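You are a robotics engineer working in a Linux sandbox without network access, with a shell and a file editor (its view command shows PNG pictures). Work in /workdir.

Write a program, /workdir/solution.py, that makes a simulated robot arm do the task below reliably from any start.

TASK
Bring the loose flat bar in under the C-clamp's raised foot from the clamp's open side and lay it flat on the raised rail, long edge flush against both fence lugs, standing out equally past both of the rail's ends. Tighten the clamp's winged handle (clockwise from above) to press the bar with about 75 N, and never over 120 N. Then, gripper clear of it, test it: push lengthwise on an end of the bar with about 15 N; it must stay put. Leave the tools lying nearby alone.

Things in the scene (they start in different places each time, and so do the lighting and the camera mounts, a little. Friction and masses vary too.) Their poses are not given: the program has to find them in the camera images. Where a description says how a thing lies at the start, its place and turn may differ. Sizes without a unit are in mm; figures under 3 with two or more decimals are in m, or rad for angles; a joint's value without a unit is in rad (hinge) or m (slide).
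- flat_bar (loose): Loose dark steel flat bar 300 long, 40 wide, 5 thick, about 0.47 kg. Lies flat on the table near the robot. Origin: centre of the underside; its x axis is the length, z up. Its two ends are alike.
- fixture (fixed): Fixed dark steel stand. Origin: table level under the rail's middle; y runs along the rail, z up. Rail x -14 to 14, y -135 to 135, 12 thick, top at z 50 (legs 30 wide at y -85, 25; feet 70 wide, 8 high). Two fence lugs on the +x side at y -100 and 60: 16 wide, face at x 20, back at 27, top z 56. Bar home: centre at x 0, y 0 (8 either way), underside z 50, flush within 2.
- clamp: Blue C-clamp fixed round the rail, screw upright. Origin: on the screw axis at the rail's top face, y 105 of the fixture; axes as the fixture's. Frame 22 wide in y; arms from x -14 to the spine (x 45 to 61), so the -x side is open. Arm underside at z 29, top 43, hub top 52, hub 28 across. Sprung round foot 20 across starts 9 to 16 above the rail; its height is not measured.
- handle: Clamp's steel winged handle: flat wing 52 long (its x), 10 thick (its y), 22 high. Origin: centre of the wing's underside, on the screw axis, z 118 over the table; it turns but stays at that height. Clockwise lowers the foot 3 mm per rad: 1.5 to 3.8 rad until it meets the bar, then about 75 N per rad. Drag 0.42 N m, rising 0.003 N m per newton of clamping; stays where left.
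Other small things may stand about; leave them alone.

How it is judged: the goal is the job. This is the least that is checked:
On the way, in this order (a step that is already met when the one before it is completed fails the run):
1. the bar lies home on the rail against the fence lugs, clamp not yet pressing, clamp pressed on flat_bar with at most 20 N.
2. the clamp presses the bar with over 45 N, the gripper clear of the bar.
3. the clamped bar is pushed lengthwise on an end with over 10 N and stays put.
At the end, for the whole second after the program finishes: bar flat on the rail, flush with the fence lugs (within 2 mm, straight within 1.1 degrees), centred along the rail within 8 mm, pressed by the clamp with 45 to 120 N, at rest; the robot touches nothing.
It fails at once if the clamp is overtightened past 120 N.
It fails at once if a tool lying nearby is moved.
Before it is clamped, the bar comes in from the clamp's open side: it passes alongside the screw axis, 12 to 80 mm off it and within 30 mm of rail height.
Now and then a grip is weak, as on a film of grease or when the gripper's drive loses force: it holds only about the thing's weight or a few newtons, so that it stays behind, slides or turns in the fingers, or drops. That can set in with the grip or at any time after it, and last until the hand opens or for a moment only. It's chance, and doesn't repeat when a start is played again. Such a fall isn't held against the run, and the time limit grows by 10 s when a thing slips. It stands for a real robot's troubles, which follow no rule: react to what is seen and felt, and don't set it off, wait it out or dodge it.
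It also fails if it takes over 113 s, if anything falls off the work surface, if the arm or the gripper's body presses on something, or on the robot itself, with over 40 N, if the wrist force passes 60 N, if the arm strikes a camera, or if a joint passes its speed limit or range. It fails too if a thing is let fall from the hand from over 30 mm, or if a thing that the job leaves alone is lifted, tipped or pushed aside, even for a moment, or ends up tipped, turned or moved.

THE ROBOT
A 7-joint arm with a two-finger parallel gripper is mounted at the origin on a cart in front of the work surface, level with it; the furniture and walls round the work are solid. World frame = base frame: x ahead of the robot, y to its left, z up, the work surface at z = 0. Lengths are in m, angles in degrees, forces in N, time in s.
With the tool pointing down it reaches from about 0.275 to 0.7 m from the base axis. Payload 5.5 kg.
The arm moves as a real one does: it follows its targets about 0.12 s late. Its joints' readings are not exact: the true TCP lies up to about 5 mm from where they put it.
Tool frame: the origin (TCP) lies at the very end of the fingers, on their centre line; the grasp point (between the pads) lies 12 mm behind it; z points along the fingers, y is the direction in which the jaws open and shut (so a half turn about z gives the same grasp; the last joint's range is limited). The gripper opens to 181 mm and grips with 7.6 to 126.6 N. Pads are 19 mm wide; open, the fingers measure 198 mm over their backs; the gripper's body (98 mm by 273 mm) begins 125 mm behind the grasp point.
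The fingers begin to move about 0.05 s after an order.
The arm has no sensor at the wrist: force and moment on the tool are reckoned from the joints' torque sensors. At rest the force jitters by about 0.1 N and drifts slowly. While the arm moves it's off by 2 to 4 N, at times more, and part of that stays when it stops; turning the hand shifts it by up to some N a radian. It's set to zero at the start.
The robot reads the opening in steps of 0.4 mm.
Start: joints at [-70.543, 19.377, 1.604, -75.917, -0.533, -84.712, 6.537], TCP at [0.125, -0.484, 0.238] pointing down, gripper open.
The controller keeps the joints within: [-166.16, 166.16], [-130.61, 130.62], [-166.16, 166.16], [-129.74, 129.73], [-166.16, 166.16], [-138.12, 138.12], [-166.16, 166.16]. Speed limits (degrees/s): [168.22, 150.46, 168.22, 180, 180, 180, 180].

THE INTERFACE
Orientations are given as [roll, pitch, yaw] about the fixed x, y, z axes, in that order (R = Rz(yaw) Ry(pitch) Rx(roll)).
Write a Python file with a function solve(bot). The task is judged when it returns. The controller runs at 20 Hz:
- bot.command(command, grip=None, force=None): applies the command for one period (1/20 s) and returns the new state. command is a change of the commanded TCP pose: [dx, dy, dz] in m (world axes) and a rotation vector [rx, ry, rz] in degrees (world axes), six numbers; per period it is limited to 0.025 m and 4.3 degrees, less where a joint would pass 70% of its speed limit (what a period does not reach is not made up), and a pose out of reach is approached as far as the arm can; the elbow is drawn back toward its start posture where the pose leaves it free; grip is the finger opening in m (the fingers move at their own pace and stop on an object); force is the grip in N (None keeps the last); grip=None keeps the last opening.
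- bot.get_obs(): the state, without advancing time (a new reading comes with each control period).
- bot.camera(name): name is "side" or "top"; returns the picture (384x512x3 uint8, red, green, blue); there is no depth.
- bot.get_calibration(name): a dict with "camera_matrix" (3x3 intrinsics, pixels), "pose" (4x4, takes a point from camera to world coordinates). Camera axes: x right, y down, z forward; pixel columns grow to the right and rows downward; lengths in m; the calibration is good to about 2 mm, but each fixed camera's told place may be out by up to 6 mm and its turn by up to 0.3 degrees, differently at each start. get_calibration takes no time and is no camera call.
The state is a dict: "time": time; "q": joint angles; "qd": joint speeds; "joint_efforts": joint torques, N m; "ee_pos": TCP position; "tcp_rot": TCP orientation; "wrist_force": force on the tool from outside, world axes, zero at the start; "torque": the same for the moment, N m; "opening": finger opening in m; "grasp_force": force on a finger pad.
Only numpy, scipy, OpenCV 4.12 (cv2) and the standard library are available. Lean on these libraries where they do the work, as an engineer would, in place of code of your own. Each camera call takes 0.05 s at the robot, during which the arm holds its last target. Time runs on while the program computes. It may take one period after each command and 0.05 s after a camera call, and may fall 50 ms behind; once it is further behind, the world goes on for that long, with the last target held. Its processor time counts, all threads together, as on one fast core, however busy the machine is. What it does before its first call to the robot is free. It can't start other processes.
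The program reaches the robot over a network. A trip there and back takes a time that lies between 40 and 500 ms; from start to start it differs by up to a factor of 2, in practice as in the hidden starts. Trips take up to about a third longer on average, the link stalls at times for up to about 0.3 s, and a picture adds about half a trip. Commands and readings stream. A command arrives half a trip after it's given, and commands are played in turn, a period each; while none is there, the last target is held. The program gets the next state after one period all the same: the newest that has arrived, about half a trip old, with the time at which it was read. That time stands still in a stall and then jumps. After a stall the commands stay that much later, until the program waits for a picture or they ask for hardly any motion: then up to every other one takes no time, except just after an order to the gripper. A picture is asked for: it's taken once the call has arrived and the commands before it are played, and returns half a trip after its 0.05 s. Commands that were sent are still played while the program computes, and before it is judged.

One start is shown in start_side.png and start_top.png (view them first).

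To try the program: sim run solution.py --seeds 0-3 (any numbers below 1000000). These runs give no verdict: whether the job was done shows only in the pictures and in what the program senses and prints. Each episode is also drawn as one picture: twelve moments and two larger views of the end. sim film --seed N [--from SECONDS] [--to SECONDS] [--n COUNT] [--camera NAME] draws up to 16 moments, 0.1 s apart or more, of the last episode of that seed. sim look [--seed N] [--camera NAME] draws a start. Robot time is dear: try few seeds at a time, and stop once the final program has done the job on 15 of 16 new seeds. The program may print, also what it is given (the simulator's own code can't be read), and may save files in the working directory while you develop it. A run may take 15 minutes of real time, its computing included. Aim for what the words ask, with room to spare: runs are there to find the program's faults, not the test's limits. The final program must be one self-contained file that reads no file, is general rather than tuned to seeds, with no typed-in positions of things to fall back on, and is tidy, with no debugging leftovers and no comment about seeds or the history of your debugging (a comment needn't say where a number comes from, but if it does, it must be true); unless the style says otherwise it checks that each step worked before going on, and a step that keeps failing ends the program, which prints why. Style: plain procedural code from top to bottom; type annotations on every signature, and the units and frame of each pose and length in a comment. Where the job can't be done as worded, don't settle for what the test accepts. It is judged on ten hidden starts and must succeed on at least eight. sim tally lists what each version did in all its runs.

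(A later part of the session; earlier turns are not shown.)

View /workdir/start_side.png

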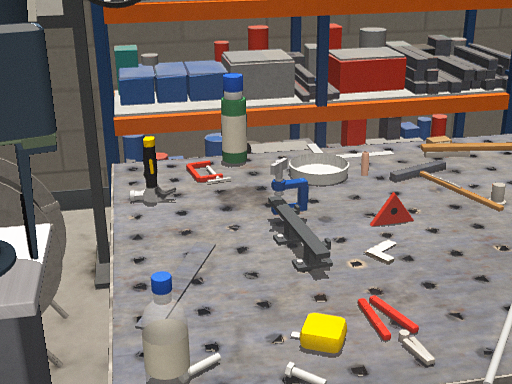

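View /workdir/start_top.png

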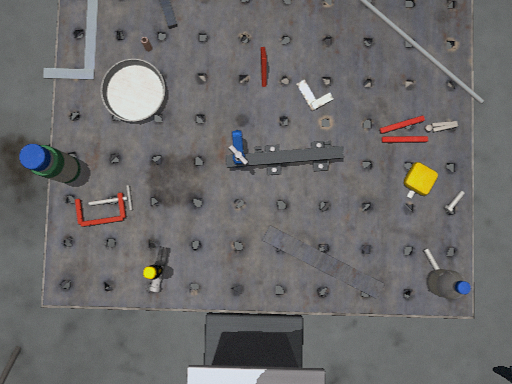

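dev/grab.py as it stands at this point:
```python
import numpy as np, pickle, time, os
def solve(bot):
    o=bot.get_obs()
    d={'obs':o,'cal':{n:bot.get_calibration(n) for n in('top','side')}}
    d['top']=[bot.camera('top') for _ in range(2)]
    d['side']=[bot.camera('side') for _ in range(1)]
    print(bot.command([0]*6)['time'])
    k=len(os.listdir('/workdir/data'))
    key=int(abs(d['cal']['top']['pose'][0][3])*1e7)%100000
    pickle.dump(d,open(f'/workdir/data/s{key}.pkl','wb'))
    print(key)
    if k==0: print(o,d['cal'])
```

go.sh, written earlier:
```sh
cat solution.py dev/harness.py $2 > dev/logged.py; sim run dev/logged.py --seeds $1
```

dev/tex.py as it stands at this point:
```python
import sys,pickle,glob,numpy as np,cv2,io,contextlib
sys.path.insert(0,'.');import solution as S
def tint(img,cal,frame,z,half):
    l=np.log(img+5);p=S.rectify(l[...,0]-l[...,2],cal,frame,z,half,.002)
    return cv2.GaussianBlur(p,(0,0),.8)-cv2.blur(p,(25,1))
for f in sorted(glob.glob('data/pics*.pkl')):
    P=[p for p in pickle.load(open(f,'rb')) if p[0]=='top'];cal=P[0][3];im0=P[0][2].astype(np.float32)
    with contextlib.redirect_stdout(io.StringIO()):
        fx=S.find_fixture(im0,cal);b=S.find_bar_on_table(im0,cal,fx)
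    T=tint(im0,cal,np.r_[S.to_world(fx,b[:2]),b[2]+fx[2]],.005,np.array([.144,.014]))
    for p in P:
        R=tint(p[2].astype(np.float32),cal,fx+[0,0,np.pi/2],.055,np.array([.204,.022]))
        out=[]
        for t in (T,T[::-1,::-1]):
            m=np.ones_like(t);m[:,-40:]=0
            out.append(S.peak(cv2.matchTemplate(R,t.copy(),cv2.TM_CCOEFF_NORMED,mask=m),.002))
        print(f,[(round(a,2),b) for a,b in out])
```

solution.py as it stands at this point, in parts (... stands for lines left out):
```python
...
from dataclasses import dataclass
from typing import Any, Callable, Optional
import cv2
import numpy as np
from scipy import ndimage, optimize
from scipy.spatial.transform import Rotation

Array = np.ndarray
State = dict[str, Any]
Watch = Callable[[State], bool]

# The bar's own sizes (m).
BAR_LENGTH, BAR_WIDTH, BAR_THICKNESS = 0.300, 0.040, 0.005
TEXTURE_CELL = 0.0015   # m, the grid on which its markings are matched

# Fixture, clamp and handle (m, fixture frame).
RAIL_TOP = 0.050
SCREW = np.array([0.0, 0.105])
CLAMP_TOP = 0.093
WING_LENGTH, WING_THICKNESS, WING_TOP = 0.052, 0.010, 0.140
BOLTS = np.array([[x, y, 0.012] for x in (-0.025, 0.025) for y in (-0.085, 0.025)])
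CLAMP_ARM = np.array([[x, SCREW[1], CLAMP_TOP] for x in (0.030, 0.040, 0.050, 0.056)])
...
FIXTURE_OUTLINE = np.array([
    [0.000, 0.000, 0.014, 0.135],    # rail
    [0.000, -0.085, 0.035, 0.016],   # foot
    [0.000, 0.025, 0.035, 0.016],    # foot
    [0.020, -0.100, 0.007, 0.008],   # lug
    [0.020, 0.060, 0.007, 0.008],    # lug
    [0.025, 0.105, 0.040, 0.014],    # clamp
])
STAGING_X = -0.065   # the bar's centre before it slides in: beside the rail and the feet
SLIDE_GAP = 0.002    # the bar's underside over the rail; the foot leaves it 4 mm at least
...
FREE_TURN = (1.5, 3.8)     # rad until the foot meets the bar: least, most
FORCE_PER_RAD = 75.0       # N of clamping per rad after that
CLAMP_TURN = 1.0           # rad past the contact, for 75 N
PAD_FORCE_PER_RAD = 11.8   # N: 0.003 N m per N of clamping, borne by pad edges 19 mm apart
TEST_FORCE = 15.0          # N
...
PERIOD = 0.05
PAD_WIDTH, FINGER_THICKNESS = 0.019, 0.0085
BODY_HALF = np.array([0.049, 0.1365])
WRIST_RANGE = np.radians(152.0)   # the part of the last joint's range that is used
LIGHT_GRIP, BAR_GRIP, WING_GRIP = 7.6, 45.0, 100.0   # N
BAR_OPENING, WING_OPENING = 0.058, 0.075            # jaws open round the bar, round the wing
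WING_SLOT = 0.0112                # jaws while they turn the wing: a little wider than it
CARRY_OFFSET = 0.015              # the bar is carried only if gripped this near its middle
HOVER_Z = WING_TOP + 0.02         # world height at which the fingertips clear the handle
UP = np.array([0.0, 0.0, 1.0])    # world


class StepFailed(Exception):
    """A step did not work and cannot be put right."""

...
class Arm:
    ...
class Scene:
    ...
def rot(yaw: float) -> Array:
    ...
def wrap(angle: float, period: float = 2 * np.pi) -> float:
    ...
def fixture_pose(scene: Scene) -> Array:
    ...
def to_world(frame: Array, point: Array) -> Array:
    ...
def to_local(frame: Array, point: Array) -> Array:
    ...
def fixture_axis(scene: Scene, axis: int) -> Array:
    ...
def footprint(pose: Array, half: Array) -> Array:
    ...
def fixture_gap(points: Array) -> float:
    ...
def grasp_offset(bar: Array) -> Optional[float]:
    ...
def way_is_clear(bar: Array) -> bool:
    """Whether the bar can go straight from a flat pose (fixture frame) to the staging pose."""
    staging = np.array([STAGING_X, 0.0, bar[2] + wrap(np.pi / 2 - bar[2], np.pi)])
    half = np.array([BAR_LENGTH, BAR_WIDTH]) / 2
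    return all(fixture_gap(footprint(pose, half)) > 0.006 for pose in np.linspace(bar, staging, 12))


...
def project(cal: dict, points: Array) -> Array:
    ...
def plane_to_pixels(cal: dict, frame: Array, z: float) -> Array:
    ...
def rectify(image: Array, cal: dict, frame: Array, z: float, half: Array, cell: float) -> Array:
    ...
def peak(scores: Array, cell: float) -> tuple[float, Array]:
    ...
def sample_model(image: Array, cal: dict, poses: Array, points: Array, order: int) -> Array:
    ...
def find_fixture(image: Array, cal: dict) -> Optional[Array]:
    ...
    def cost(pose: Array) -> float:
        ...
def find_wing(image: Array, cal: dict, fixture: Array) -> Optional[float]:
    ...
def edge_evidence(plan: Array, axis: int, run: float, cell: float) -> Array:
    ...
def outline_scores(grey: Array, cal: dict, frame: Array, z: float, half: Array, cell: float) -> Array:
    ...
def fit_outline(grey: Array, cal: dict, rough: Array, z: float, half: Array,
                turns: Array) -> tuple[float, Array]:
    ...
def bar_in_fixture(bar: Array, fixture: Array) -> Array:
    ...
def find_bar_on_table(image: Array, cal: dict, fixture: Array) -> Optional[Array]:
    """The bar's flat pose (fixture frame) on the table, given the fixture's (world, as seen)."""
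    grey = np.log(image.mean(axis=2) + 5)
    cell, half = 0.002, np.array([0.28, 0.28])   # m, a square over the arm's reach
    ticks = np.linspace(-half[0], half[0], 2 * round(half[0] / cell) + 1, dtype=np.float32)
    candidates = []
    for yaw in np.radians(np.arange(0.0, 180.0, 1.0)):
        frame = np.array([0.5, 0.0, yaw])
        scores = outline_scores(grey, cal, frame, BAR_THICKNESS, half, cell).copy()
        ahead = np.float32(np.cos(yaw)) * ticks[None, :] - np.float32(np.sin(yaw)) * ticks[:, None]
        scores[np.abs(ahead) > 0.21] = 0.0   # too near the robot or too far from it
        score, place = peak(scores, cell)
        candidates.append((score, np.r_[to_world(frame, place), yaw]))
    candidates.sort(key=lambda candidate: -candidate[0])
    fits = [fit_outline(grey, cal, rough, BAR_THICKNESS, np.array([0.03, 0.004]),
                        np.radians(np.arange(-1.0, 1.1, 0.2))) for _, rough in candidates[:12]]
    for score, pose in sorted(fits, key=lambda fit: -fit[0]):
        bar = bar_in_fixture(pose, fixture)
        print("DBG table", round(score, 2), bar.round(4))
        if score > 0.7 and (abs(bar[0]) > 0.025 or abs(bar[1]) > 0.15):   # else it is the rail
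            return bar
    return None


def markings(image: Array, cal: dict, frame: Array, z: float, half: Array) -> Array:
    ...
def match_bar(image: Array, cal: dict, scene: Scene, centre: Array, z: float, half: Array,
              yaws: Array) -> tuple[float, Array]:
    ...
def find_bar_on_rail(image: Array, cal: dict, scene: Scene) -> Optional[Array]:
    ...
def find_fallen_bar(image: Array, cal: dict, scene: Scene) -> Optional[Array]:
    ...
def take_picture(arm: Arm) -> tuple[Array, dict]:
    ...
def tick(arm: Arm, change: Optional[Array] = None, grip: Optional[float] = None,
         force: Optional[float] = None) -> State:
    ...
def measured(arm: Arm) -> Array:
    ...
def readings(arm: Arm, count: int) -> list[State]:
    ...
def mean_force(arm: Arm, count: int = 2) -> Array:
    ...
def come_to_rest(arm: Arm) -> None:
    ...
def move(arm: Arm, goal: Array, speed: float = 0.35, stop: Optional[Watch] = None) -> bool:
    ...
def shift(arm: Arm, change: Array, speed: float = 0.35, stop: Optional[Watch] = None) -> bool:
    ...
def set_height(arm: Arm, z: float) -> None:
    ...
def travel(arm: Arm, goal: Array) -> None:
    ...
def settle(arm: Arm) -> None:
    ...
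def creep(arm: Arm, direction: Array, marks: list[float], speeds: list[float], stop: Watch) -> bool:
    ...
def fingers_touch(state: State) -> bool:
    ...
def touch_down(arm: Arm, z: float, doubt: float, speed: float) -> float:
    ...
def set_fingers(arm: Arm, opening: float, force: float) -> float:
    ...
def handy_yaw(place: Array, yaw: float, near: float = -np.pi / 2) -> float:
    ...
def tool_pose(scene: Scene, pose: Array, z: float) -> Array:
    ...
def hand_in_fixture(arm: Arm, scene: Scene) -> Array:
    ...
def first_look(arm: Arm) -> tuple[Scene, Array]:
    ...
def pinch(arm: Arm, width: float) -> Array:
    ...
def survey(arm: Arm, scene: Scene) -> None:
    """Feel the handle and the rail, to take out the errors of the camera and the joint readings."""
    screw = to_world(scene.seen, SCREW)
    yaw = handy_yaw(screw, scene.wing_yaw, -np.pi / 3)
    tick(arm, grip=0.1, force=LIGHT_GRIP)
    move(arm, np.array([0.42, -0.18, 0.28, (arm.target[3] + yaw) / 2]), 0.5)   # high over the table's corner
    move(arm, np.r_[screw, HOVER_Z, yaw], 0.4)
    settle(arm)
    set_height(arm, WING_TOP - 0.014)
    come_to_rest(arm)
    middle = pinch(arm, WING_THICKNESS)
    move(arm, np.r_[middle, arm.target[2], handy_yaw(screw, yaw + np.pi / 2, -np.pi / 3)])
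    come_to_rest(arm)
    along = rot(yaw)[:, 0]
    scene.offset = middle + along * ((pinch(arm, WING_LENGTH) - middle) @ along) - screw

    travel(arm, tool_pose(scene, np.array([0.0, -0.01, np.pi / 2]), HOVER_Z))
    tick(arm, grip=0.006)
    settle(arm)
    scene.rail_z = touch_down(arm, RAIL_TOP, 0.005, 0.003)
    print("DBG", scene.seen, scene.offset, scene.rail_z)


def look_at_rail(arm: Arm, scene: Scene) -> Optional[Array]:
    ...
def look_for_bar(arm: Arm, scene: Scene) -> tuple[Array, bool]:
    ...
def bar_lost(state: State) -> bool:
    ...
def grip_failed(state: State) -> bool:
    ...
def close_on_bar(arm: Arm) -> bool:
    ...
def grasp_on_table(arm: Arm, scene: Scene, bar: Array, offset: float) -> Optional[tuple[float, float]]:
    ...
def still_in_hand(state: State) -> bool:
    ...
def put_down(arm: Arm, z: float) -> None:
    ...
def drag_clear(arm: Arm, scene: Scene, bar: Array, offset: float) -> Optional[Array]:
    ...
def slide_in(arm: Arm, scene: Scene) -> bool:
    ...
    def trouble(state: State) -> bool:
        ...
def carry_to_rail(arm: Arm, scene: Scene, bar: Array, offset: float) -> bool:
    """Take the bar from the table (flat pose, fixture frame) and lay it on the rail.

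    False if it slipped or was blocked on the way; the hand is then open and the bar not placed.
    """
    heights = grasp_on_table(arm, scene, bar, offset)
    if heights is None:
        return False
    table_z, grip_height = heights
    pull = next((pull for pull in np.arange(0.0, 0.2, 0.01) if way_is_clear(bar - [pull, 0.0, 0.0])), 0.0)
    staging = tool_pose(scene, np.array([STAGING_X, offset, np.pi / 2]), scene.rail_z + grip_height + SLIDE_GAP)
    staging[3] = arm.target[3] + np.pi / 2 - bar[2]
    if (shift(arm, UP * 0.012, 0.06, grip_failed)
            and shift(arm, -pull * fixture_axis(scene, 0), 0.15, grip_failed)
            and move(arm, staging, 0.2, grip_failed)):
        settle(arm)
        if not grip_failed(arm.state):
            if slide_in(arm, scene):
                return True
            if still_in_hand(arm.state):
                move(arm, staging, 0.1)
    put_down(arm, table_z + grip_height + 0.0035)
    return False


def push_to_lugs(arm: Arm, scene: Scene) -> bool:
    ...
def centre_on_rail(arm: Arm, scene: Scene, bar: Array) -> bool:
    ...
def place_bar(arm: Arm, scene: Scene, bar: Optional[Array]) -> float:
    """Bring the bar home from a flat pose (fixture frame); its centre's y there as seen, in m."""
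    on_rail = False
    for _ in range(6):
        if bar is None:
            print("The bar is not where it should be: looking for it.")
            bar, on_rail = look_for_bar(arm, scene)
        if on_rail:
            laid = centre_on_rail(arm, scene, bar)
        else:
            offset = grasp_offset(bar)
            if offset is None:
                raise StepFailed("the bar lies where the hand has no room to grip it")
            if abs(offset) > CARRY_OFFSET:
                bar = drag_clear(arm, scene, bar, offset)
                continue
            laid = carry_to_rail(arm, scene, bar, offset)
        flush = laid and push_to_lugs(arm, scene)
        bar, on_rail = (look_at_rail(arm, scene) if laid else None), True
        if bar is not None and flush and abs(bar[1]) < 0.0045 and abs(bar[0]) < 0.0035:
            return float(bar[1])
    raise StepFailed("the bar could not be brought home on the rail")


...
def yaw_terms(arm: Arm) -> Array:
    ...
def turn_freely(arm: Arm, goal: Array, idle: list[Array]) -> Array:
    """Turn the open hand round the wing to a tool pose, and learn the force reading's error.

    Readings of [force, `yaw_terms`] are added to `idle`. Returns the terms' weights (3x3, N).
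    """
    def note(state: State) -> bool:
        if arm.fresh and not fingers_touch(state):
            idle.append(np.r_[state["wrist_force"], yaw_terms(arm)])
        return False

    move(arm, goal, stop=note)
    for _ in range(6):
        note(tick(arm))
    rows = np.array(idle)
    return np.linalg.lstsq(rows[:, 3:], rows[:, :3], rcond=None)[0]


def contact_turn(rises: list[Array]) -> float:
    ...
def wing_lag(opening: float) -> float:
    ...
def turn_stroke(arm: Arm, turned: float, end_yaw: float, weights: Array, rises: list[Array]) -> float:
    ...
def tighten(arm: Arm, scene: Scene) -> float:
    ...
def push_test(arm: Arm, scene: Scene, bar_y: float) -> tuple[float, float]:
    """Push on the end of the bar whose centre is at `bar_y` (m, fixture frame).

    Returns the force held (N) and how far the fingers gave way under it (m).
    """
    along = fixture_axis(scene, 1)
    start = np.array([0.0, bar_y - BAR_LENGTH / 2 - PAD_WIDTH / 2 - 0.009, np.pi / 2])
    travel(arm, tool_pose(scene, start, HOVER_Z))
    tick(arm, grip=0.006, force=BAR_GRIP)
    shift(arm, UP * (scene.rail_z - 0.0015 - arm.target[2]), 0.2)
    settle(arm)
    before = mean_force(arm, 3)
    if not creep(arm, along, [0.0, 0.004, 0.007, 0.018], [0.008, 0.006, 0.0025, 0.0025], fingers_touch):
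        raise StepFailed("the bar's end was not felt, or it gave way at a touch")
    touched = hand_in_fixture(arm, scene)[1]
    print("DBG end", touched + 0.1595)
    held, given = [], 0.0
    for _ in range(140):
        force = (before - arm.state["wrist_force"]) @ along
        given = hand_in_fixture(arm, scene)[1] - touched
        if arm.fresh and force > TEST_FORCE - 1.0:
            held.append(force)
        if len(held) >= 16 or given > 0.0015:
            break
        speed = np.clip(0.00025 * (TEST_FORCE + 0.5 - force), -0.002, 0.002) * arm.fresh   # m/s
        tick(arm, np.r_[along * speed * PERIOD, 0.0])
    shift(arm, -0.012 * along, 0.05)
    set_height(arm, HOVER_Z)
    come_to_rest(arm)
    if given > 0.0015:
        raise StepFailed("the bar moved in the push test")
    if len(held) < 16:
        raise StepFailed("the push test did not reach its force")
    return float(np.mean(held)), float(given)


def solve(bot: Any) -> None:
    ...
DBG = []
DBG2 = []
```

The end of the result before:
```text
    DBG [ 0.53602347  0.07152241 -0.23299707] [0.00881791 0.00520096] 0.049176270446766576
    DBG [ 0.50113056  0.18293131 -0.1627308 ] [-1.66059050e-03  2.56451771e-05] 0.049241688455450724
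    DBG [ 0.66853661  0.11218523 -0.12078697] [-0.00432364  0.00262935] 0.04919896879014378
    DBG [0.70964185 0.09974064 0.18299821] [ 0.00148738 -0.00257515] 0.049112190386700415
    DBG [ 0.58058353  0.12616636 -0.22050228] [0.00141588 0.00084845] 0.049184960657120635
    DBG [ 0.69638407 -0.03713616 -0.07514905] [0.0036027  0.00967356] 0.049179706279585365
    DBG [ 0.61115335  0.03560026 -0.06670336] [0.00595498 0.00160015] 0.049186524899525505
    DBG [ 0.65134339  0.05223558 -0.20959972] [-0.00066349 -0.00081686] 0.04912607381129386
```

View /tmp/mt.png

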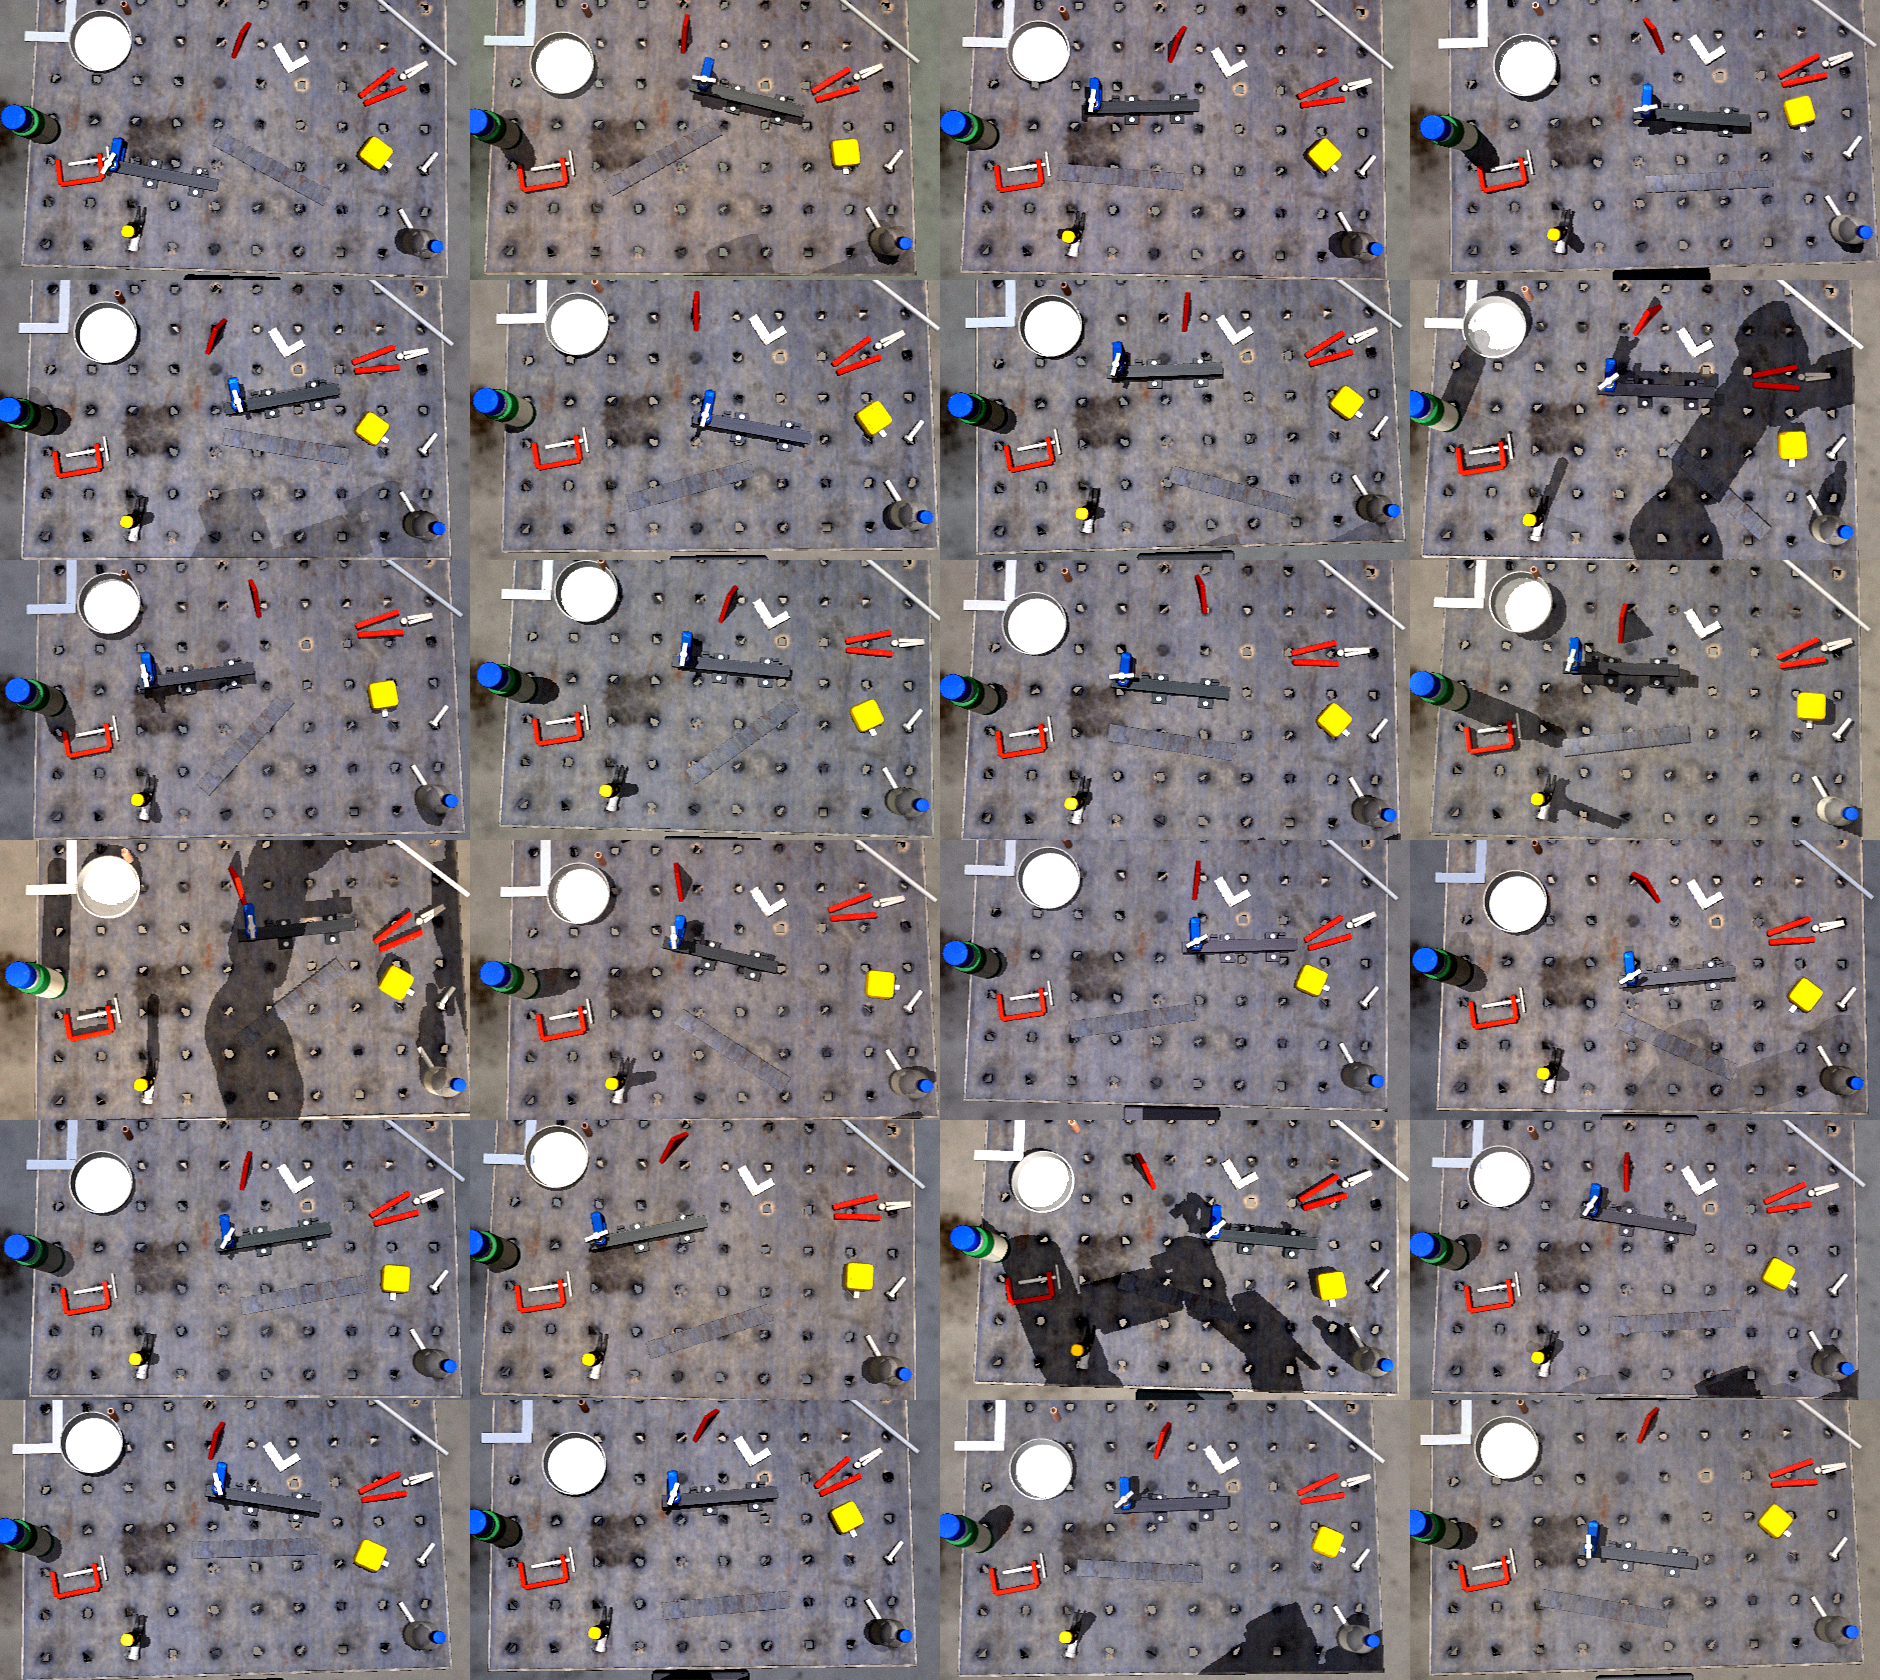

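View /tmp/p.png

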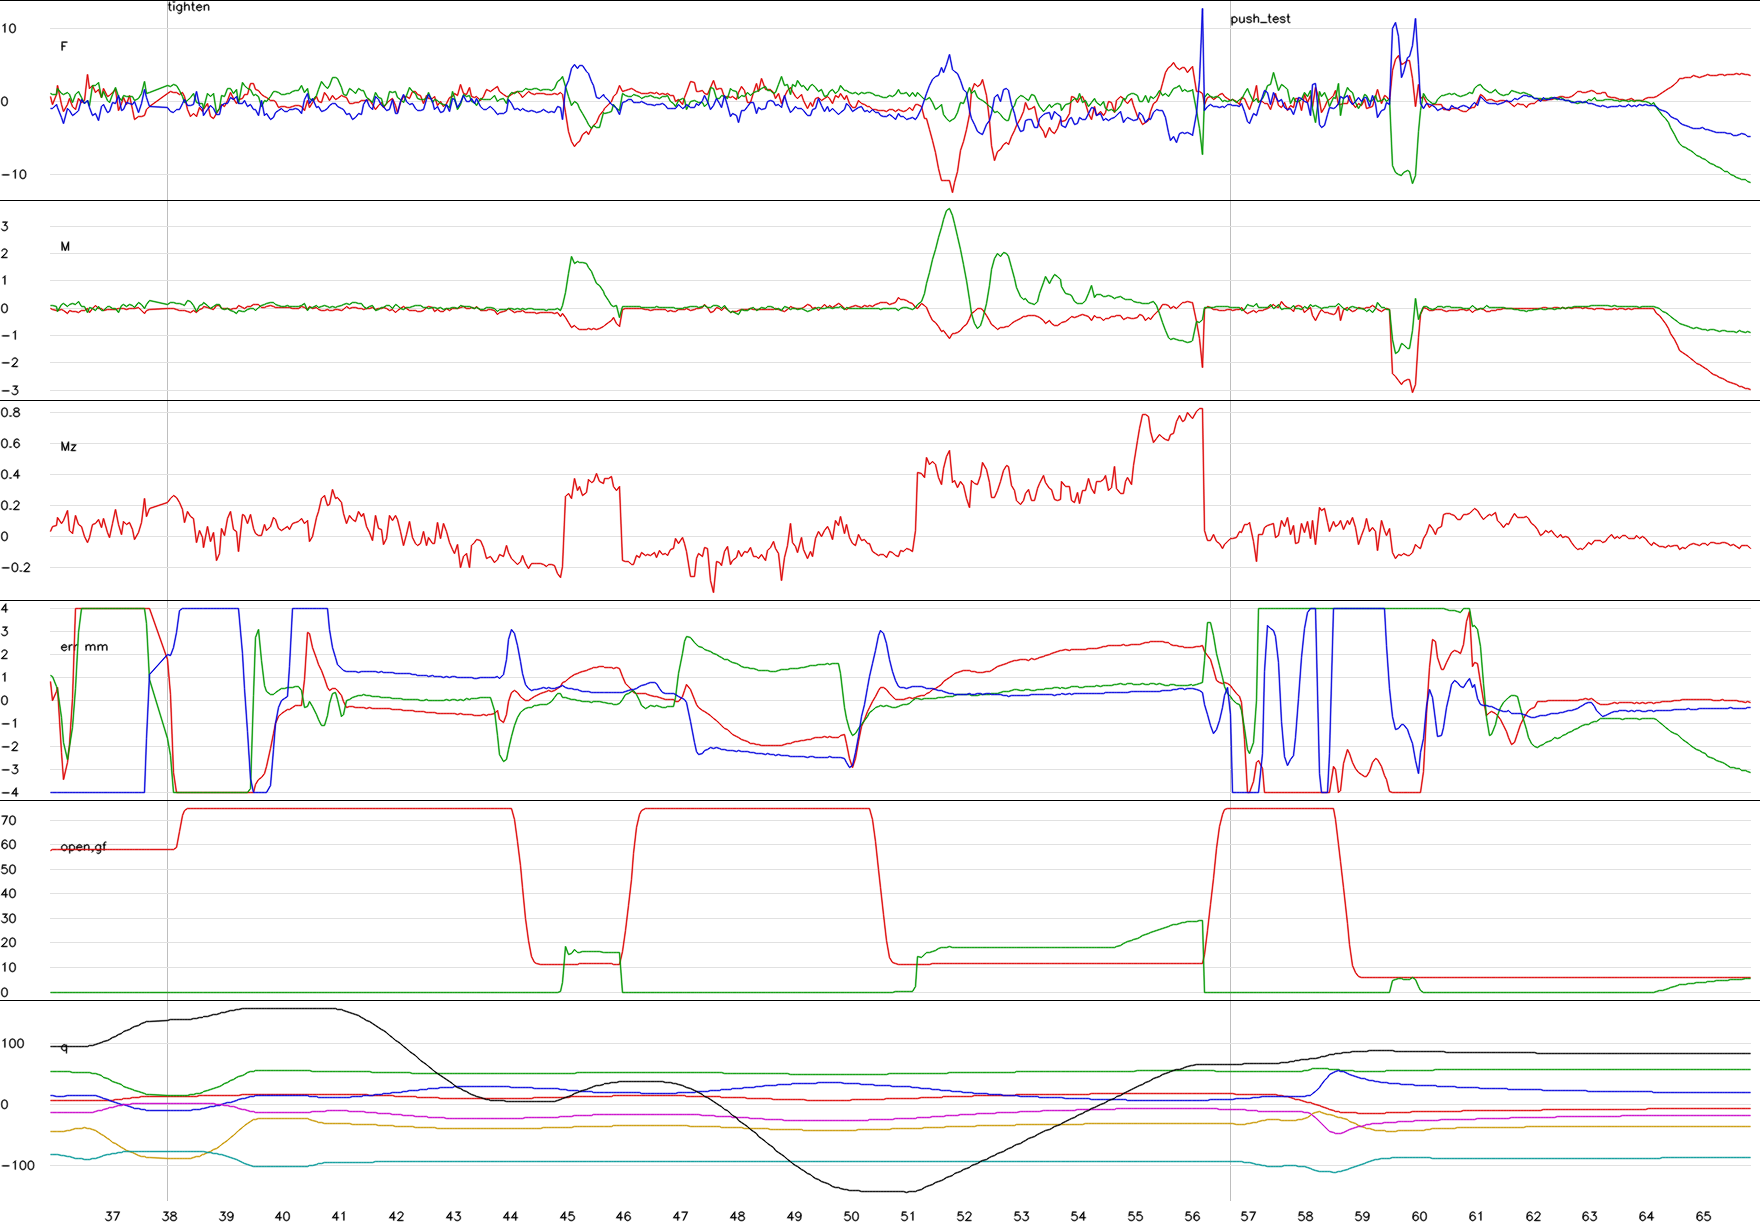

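```bash
cd /workdir; python3 - <<'E'
s=open('solution.py').read()
def cut(a,b,new):
    global s
    i=s.index(a);j=s.index(b,i);s=s[:i]+new+s[j:]
def rep(a,b,n=1):
    global s
    assert s.count(a)==n,(a,s.count(a));s=s.replace(a,b)
rep("HOVER_Z = WING_TOP + 0.02  ","HOVER_Z = WING_TOP + 0.017 ")
rep("UP = np","LOW_REACH = 0.745                 # from the base axis, with the fingertips at rail height\nUP = np")
cut("    along = fixture_axis(scene, 1)\n    start","    before = mean_force(arm, 3)",'''    ends = {side: np.array([0.0, bar_y + side * (BAR_LENGTH / 2 + PAD_WIDTH / 2 + 0.009), np.pi / 2])
            for side in (-1.0, 1.0)}   # flat poses of the hand just off the two ends, fixture frame
    side = min(ends, key=lambda end: max(np.linalg.norm(tool_pose(scene, ends[end], 0.0)[:2]), LOW_REACH))
    along = -side * fixture_axis(scene, 1)
    travel(arm, tool_pose(scene, ends[side] - [0.05, 0.0, 0.0], HOVER_Z))
    tick(arm, grip=0.006, force=BAR_GRIP)
    set_height(arm, RAIL_TOP + 0.025)
    move(arm, tool_pose(scene, ends[side], RAIL_TOP + 0.018), 0.1)
    settle(arm)
    shift(arm, UP * (scene.rail_z - 0.0015 - arm.target[2]), 0.05)
    come_to_rest(arm)
''')
rep("touched = hand_in_fixture(arm, scene)[1]\n    print(\"DBG end\", touched + 0.1595)","touched = arm.state[\"ee_pos\"]\n    print(\"DBG end\", hand_in_fixture(arm, scene)[1] - side * 0.1595)")
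rep("given = hand_in_fixture(arm, scene)[1] - touched",'given = (arm.state["ee_pos"] - touched) @ along')
rep('''    set_height(arm, HOVER_Z)
    come_to_rest(arm)
    if given''','''    set_height(arm, RAIL_TOP + 0.03)
    come_to_rest(arm)
    if given''')
rep('''    for _ in range(6):
        note(tick(arm))
''','''    settle(arm)
''')
rep('''    if (shift(arm, UP * 0.012, 0.06, grip_failed)
''','''    # Straight up over the things on the table, unless part of the bar lies under the rail.
    lift = staging[2] - arm.target[2] if fixture_gap(footprint(bar, BAR_HALF)) > 0.004 else 0.012
    if (shift(arm, UP * lift, 0.1, grip_failed)
''')
rep('''    half = np.array([BAR_LENGTH, BAR_WIDTH]) / 2
    return all(fixture_gap(footprint(pose, half))''','''    return all(fixture_gap(footprint(pose, BAR_HALF))''')
rep("TEXTURE_CELL = ","BAR_HALF = np.array([BAR_LENGTH, BAR_WIDTH]) / 2\nTEXTURE_CELL = ")
open('solution.py','w').write(s)
E
python3 - <<'E'
import pickle,numpy as np,cv2
d=pickle.load(open('data/d3.pkl','rb'))
def ray(n,u):
    c=d['cal'][n];return c['pose'][:3,3],c['pose'][:3,:3]@np.linalg.solve(c['camera_matrix'],[*u,1])
for name,a,b in(('green cap top',(40,163),(241,68)),('hammer top',(158,272),(154,126)),('bottle top',(468,275),(165,257))):
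    (p,u),(q,v)=ray('top',a),ray('side',b);t=np.linalg.lstsq(np.c_[u,-v],q-p,rcond=None)[0];print(name,p+t[0]*u,q+t[1]*v)
E
for s in 106 111 117 14; do sh dev/go.sh $s; done | grep -v 'DBG [g]\|drawn'
```

```text
green cap top [0.60021834 0.4524035  0.21850412] [0.60502696 0.45167274 0.21882889]
hammer top [0.3726499  0.22469733 0.14374728] [0.37454887 0.22459453 0.14361231]
bottle top [ 0.36023161 -0.42461077  0.17081793] [ 0.36268426 -0.42478192  0.17069779]
seed 106: ran (68.73 s, 1.18 s of it while the program computed)
  peaks (forces smoothed over 0.04 s; joint_speed as a share of its limit): {'wrist_N': 31.33, 'joint_speed': 0.48}
  printed:
    key 74035
    DBG table 1.09 [-0.2217 -0.1517  0.8578]
    DBG [ 0.66594998 -0.03316342 -0.02008641] [0.00344011 0.00780754] 0.04917651667526616
    DBG lugs True 0.0009072003098890514
    DBG match 0.055 0.85 [-1.5000e-03 -0.0000e+00  1.5882e+00] [-5.0000e-04 -1.0000e-03  1.5708e+00]
    The bar is against the lugs, -1.0 mm from the rail's middle.
    DBG stroke 3.12 2.16
    DBG slope 11.297173295761809
    The clamp presses with about 72 N.
    DBG end 0.00012191359599408869
    The bar stayed put under 15.5 N (the fingers gave 0.3 mm).
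1 run
seed 111: ran (4.8 s, 2.77 s of it while the program computed)
  peaks (forces smoothed over 0.04 s; joint_speed as a share of its limit): {'wrist_N': 0.04, 'joint_speed': 0.0}
  printed:
    key 72706
    DBG table 0.68 [-0.1651  0.0289  2.117 ]
    DBG table 0.67 [-0.1652  0.0293  2.117 ]
    DBG table 0.64 [-0.418  -0.1217  1.4852]
    DBG table 0.64 [-0.4185 -0.1192  1.4956]
    DBG table 0.62 [-0.4063  0.0514  1.5131]
    DBG table 0.61 [-0.4176 -0.122   1.4782]
    DBG table 0.61 [-0.1641  0.029   2.1239]
    DBG table 0.6 [-0.4057  0.0508  1.5166]
    DBG table 0.54 [-0.389   0.2416  3.056 ]
    DBG table 0.52 [-0.2725  0.0525  3.1118]
    DBG table 0.51 [-0.3745  0.3498  1.3909]
    DBG table 0.51 [-0.3887  0.2449  3.1258]
    DBG table 0.65 [-0.4186 -0.1193  1.4957]
    DBG table 0.64 [-0.1651  0.0288  2.1135]
    DBG table 0.64 [-0.1652  0.0293  2.1135]
    DBG table 0.63 [-0.4188 -0.1187  1.4957]
    DBG table 0.62 [-0.4032  0.0531  1.4957]
    DBG table 0.59 [-0.4046  0.0527  1.5236]
    DBG table 0.57 [-0.3823  0.3519  1.4782]
    DBG table 0.53 [-0.3893  0.2417  3.0664]
    DBG table 0.52 [-0.3887  0.2459  3.1258]
    DBG table 0.52 [-0.269   0.2463  0.1622]
    DBG table 0.51 [-0.372   0.3545  1.562 ]
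    DBG table 0.51 [-0.2736  0.0036  0.0016]
    DBG table 0.65 [-0.1651  0.0287  2.1176]
    DBG table 0.65 [-0.1653  0.0292  2.1176]
    DBG table 0.63 [-0.4185 -0.1195  1.4962]
    DBG table 0.62 [-0.418  -0.122   1.4858]
    DBG table 0.61 [-0.4033  0.0519  1.4962]
    DBG table 0.59 [-0.4056  0.0525  1.5137]
    DBG table 0.56 [-0.3826  0.3517  1.4788]
    DBG table 0.53 [-0.2032  0.469   0.5991]
    DBG table 0.52 [-0.2726  0.0513  3.1124]
    DBG table 0.51 [-0.1295 -0.0047  0.0197]
    DBG table 0.51 [-0.2031  0.4662  0.648 ]
    DBG table 0.5 [-0.3888  0.2453  3.1229]
    Stopped: the fixture, its handle and the bar were not all seen.
1 run
seed 117: ran (71.89 s, 1.19 s of it while the program computed)
  peaks (forces smoothed over 0.04 s; joint_speed as a share of its limit): {'wrist_N': 23.4, 'joint_speed': 0.49}
  printed:
    key 83416
    DBG table 0.81 [-0.1551  0.1702  1.3698]
    DBG [ 0.63041981 -0.16165695 -0.07125553] [0.00634755 0.00088073] 0.049172257779433626
    DBG lugs True 0.0012153508752633059
    DBG match 0.055 0.87 [0.     0.     1.5708] [0.0000e+00 1.0000e-03 1.5664e+00]
    The bar is against the lugs, +1.0 mm from the rail's middle.
    DBG stroke 3.23 2.26
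    DBG slope 11.513768907497042
    The clamp presses with about 73 N.
    DBG end 0.0008553793418296096
    The bar stayed put under 17.2 N (the fingers gave 0.3 mm).
1 run
seed 14: ran (69.68 s, 1.07 s of it while the program computed)
  peaks (forces smoothed over 0.04 s; joint_speed as a share of its limit): {'wrist_N': 28.38, 'joint_speed': 0.46}
  printed:
    key 71111
    DBG table 0.89 [-0.2654 -0.056   1.6147]
    DBG [0.70964185 0.09974064 0.18299821] [ 0.00142592 -0.00257494] 0.04914487023587744
    DBG lugs True 0.0005230392228318202
    DBG match 0.055 0.89 [-3.0000e-03 -1.0000e-04  1.5882e+00] [-1.0000e-03 -1.0000e-04  1.5708e+00]
    The bar is against the lugs, -0.1 mm from the rail's middle.
    DBG stroke 0.53 2.65
    DBG stroke 4.21 3.25
    DBG slope 11.72645687223526
    The clamp presses with about 72 N.
    DBG end -5.219730786429344e-05
    The bar stayed put under 15.6 N (the fingers gave 0.2 mm).
1 run
```

```bash
cd /workdir; cat > dev/v3.py <<'E'
import sys,pickle,numpy as np,cv2
sys.path.insert(0,'.');import solution as S
p=pickle.load(open('data/pics72706.pkl','rb'))[0];im=p[2].astype(np.float32);cal=p[3]
f=S.find_fixture(im,cal);print(f)
r=S.rectify(np.log(im+5),cal,np.array([.48,0,np.pi/2]),.005,np.array([.3,.28]),.0007)
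cv2.imwrite('/tmp/a.png',np.clip((r-np.median(r))*220+150,0,255)[...,::-1])
E
python3 dev/v3.py
```

View /tmp/a.png

```text
[ 0.7086454  -0.11825031  0.07516786]
[ WARN:0@0.379] global loadsave.cpp:1063 imwrite_ Unsupported depth image for selected encoder is fallbacked to CV_8U.
```

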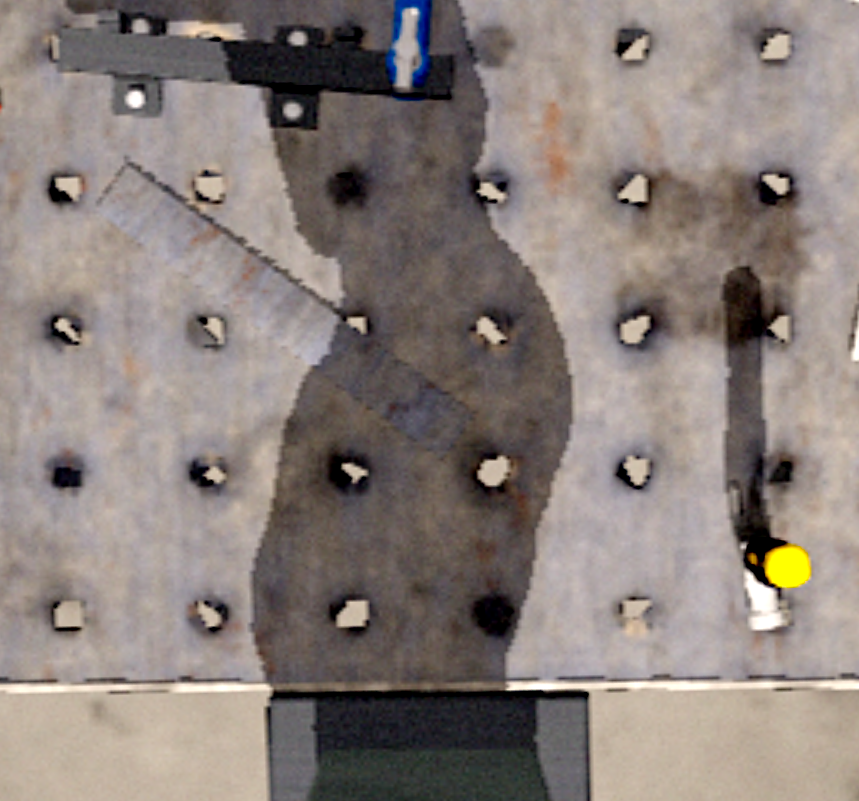

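```bash
cd /workdir; rm -f pics/look_*; for s in $(seq 200 319); do echo -n "$s "; sim look --seed $s --camera top; done >/tmp/l.txt; python3 - <<'E' > /tmp/seeds.txt
import cv2,numpy as np
R=[]
for l in open('/tmp/l.txt'):
    g=cv2.imread(l.split()[2]).mean(2);c=g[170:290,140:390];R.append(((c<.72*np.percentile(g[40:290,100:420],75)).mean(),l.split()[0]))
R.sort(reverse=True);print(' '.join(s for _,s in R[:18]))
E
cat /tmp/seeds.txt; sed -i "s/^    d\['side'\].*//; s/^    if k==0.*//" dev/grab.py; for s in $(cat /tmp/seeds.txt); do sim run dev/grab.py --seeds $s | sed -n '1p;5p' | tr '\n' ' '; echo; done
```

```text
267 204 233 203 234 287 266 316 205 307 310 296 226 253 230 257 278 268
seed 267: ran (2.18 s)     93045 
seed 204: ran (2.18 s)     31089 
seed 233: ran (2.22 s)     93464 
seed 203: ran (2.07 s)     19324 
seed 234: ran (2.12 s)     49752 
seed 287: ran (2.22 s)     27440 
seed 266: ran (1.92 s)     40735 
seed 316: ran (1.97 s)     96023 
seed 205: ran (1.93 s)     81776 
seed 307: ran (2.22 s)     95251 
seed 310: ran (2.18 s)     12979 
seed 296: ran (2.17 s)     6712 
seed 226: ran (1.95 s)     42385 
seed 253: ran (1.91 s)     52256 
seed 230: ran (2.1 s)     16880 
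seed 257: ran (1.96 s)     2730 
seed 278: ran (2.3 s)     78778 
seed 268: ran (2.27 s)     71270
```

```bash
cd /workdir; cat > dev/ev.py <<'E'
import sys,pickle,glob,numpy as np,cv2,io,contextlib,multiprocessing as mp
sys.path.insert(0,'.');import solution as S
cv2.setNumThreads(1)
def load():
    D={}
    for f in sorted(glob.glob('data/[ds][0-9]*.pkl')):
        d=pickle.load(open(f,'rb'));D[int(d['cal']['top']['pose'][0,3]*1e7)%100000]=(d['top'],d['cal']['top'])
    for f in glob.glob('data/pics*.pkl'):
        P=pickle.load(open(f,'rb'));D.setdefault(int(P[0][3]['pose'][0,3]*1e7)%100000,([p[2] for p in P if p[1]==0][:2],P[0][3]))
    return D
D=load()
im,cal=D[22782];im=np.mean(im,0).astype(np.float32)
with contextlib.redirect_stdout(io.StringIO()):
    fx=S.find_fixture(im,cal);b=S.find_bar_on_table(im,cal,fx)
T=S.markings(im,cal,np.r_[S.to_world(fx,b[:2]),fx[2]+b[2]],.005,np.array([.144,.015]))
def one(k):
    im,cal=D[k];im=np.mean(im,0).astype(np.float32)
    fx=S.find_fixture(im,cal)
    if fx is None: return k,'NO FIXTURE'
    w=S.find_wing(im,cal,fx)
    fits=[];o=S.fit_outline
    def spy(*a): r=o(*a);fits.append(r);return r
    S.fit_outline=spy
    with contextlib.redirect_stdout(io.StringIO()):
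        b=S.find_bar_on_table(im,cal,fx);S.fit_outline=o
        sc,t=S.match_bar(im,cal,S.Scene(fx,0,0,0,T),np.array([.48,0]),.005,np.array([.33,.25]),np.radians(np.arange(30,150,1.5)))
    tw=np.r_[S.to_world(fx,t[:2]),t[2]+fx[2]]
    good=[f for f in fits if np.abs(S.to_local(tw,f[1])/[.04,.01]).max()<1];bad=[f[0] for f in fits if not any(f is g for g in good)]
    g=max(good,key=lambda f:f[0]) if good else (0,tw)
    wf=S.rectify(im,cal,np.r_[S.to_world(fx,S.SCREW),w or 0],.14,np.array([.04,.04]),.0007)
    return k,f'tex {sc:.2f} true {g[0]:.2f} false {max(bad,default=0):.2f} along {S.to_local(tw,g[1])[0]*1e3:.1f} found {b is not None} wing {w is not None} x {tw[0]:.2f} fix {fx.round(2)}',wf
if __name__=='__main__':
    R=mp.Pool(4).map(one,list(D))
    for r in R: print(*r[:2])
    W=[r[2][...,::-1] for r in R if len(r)>2];W+=[W[0]*0]*(-len(W)%12)
    cv2.imwrite('/tmp/a.png',np.vstack([np.hstack(W[i:i+12]) for i in range(0,len(W),12)]).astype(np.uint8))
E
sed -i 's/scores\[np.abs(ahead) > 0.21\] = 0.0/scores[(ahead < -0.17) | (ahead > 0.22)] = 0.0/' solution.py; python3 dev/ev.py
```

View /tmp/a.png

```text
9798 tex 0.95 true 0.98 false 0.55 along 0.0 found True wing True x 0.50 fix [ 0.69 -0.   -0.25]
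7560 tex 0.95 true 1.07 false 0.76 along 1.6 found True wing True x 0.43 fix [0.68 0.09 0.23]
99770 tex 0.96 true 0.85 false 0.68 along -0.1 found True wing True x 0.40 fix [ 0.62 -0.   -0.17]
82832 tex 0.95 true 1.06 false 0.72 along 0.8 found True wing True x 0.41 fix [ 0.54  0.07 -0.23]
70279 tex 0.93 true 1.27 false 0.59 along 0.9 found True wing True x 0.55 fix [ 0.53 -0.13 -0.2 ]
22782 tex 0.98 true 0.95 false 0.55 along -0.5 found True wing True x 0.44 fix [ 0.53 -0.02  0.04]
29461 tex 0.94 true 1.12 false 0.65 along 0.6 found True wing True x 0.44 fix [ 0.58  0.01 -0.22]
73652 tex 0.96 true 1.16 false 0.54 along 0.8 found True wing True x 0.51 fix [ 0.65 -0.01 -0.11]
51453 tex 0.94 true 0.95 false 0.66 along 0.5 found True wing True x 0.48 fix [ 0.59 -0.05 -0.06]
20760 tex 0.95 true 1.13 false 0.62 along 0.1 found True wing True x 0.46 fix [ 0.64  0.06 -0.13]
62369 tex 0.95 true 1.14 false 0.70 along -0.2 found True wing True x 0.41 fix [0.59 0.05 0.14]
49666 tex 0.94 true 1.04 false 0.72 along 0.0 found True wing True x 0.56 fix [ 0.68 -0.04  0.14]
12979 tex 0.96 true 1.07 false 0.71 along 0.4 found True wing True x 0.42 fix [0.57 0.19 0.08]
16880 tex 0.96 true 0.97 false 0.76 along 0.4 found True wing True x 0.38 fix [ 0.68 -0.07  0.25]
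19324 tex 0.94 true 1.16 false 0.59 along 1.0 found True wing True x 0.53 fix [ 0.69 -0.04 -0.14]
2730 tex 0.95 true 0.00 false 1.07 along 0.0 found True wing True x 0.46 fix [0.53 0.09 0.21]
27440 tex 0.95 true 0.97 false 0.55 along 0.9 found True wing True x 0.47 fix [0.72 0.04 0.11]
31089 tex 0.95 true 0.84 false 0.77 along 0.3 found True wing True x 0.47 fix [ 0.63  0.1  -0.14]
40735 tex 0.94 true 0.96 false 0.81 along 0.8 found True wing True x 0.54 fix [ 0.69 -0.09 -0.12]
42385 tex 0.96 true 0.87 false 0.72 along 0.6 found True wing True x 0.43 fix [ 0.57 -0.06  0.17]
49752 tex 0.94 true 0.00 false 0.74 along 0.0 found True wing True x 0.46 fix [ 0.57 -0.11 -0.1 ]
52256 tex 0.95 true 1.10 false 0.54 along 0.3 found True wing True x 0.46 fix [0.63 0.02 0.1 ]
6712 tex 0.94 true 0.62 false 0.61 along 0.8 found False wing True x 0.45 fix [ 0.53  0.12 -0.18]
71270 tex 0.93 true 1.00 false 0.59 along 0.0 found True wing True x 0.39 fix [0.64 0.08 0.04]
78778 tex 0.97 true 1.01 false 0.63 along 0.2 found True wing True x 0.43 fix [0.53 0.03 0.04]
81776 tex 0.95 true 0.68 false 0.71 along 24.0 found False wing True x 0.43 fix [ 0.63 -0.16 -0.15]
93045 tex 0.94 true 0.98 false 0.89 along 2.4 found True wing True x 0.52 fix [ 0.64 -0.12 -0.23]
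93464 tex 0.95 true 1.00 false 0.73 along 0.3 found True wing True x 0.52 fix [ 0.69  0.05 -0.02]
95251 tex 0.96 true 0.84 false 0.68 along -0.3 found True wing True x 0.48 fix [0.61 0.14 0.2 ]
96023 tex 0.95 true 0.87 false 0.86 along 0.6 found True wing True x 0.50 fix [ 0.67 -0.16  0.01]
74035 tex 0.94 true 1.09 false 0.57 along 1.0 found True wing True x 0.44 fix [ 0.67 -0.03 -0.02]
19550 tex 0.95 true 0.94 false 0.61 along 0.6 found True wing True x 0.52 fix [ 0.5   0.18 -0.16]
80332 tex 0.94 true 1.04 false 0.69 along 0.9 found True wing True x 0.44 fix [ 0.61  0.04 -0.07]
48197 tex 0.96 true 1.16 false 0.63 along 0.4 found True wing True x 0.42 fix [ 0.7  -0.04 -0.08]
11239 tex 0.93 true 1.19 false 0.52 along -0.6 found True wing True x 0.54 fix [ 0.67  0.11 -0.12]
72706 tex 0.94 true 0.67 false 0.75 along 0.2 found False wing True x 0.54 fix [ 0.71 -0.12  0.08]
83416 tex 0.94 true 0.81 false 0.74 along -0.0 found True wing True x 0.49 fix [ 0.63 -0.16 -0.07]
18760 tex 0.93 true 1.10 false 0.75 along -0.3 found True wing True x 0.53 fix [ 0.65  0.05 -0.21]
8737 tex 0.95 true 1.04 false 0.68 along 0.6 found True wing True x 0.44 fix [ 0.58  0.13 -0.22]
71111 tex 0.95 true 0.89 false 0.58 along 0.4 found True wing True x 0.46 fix [0.71 0.1  0.18]
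```

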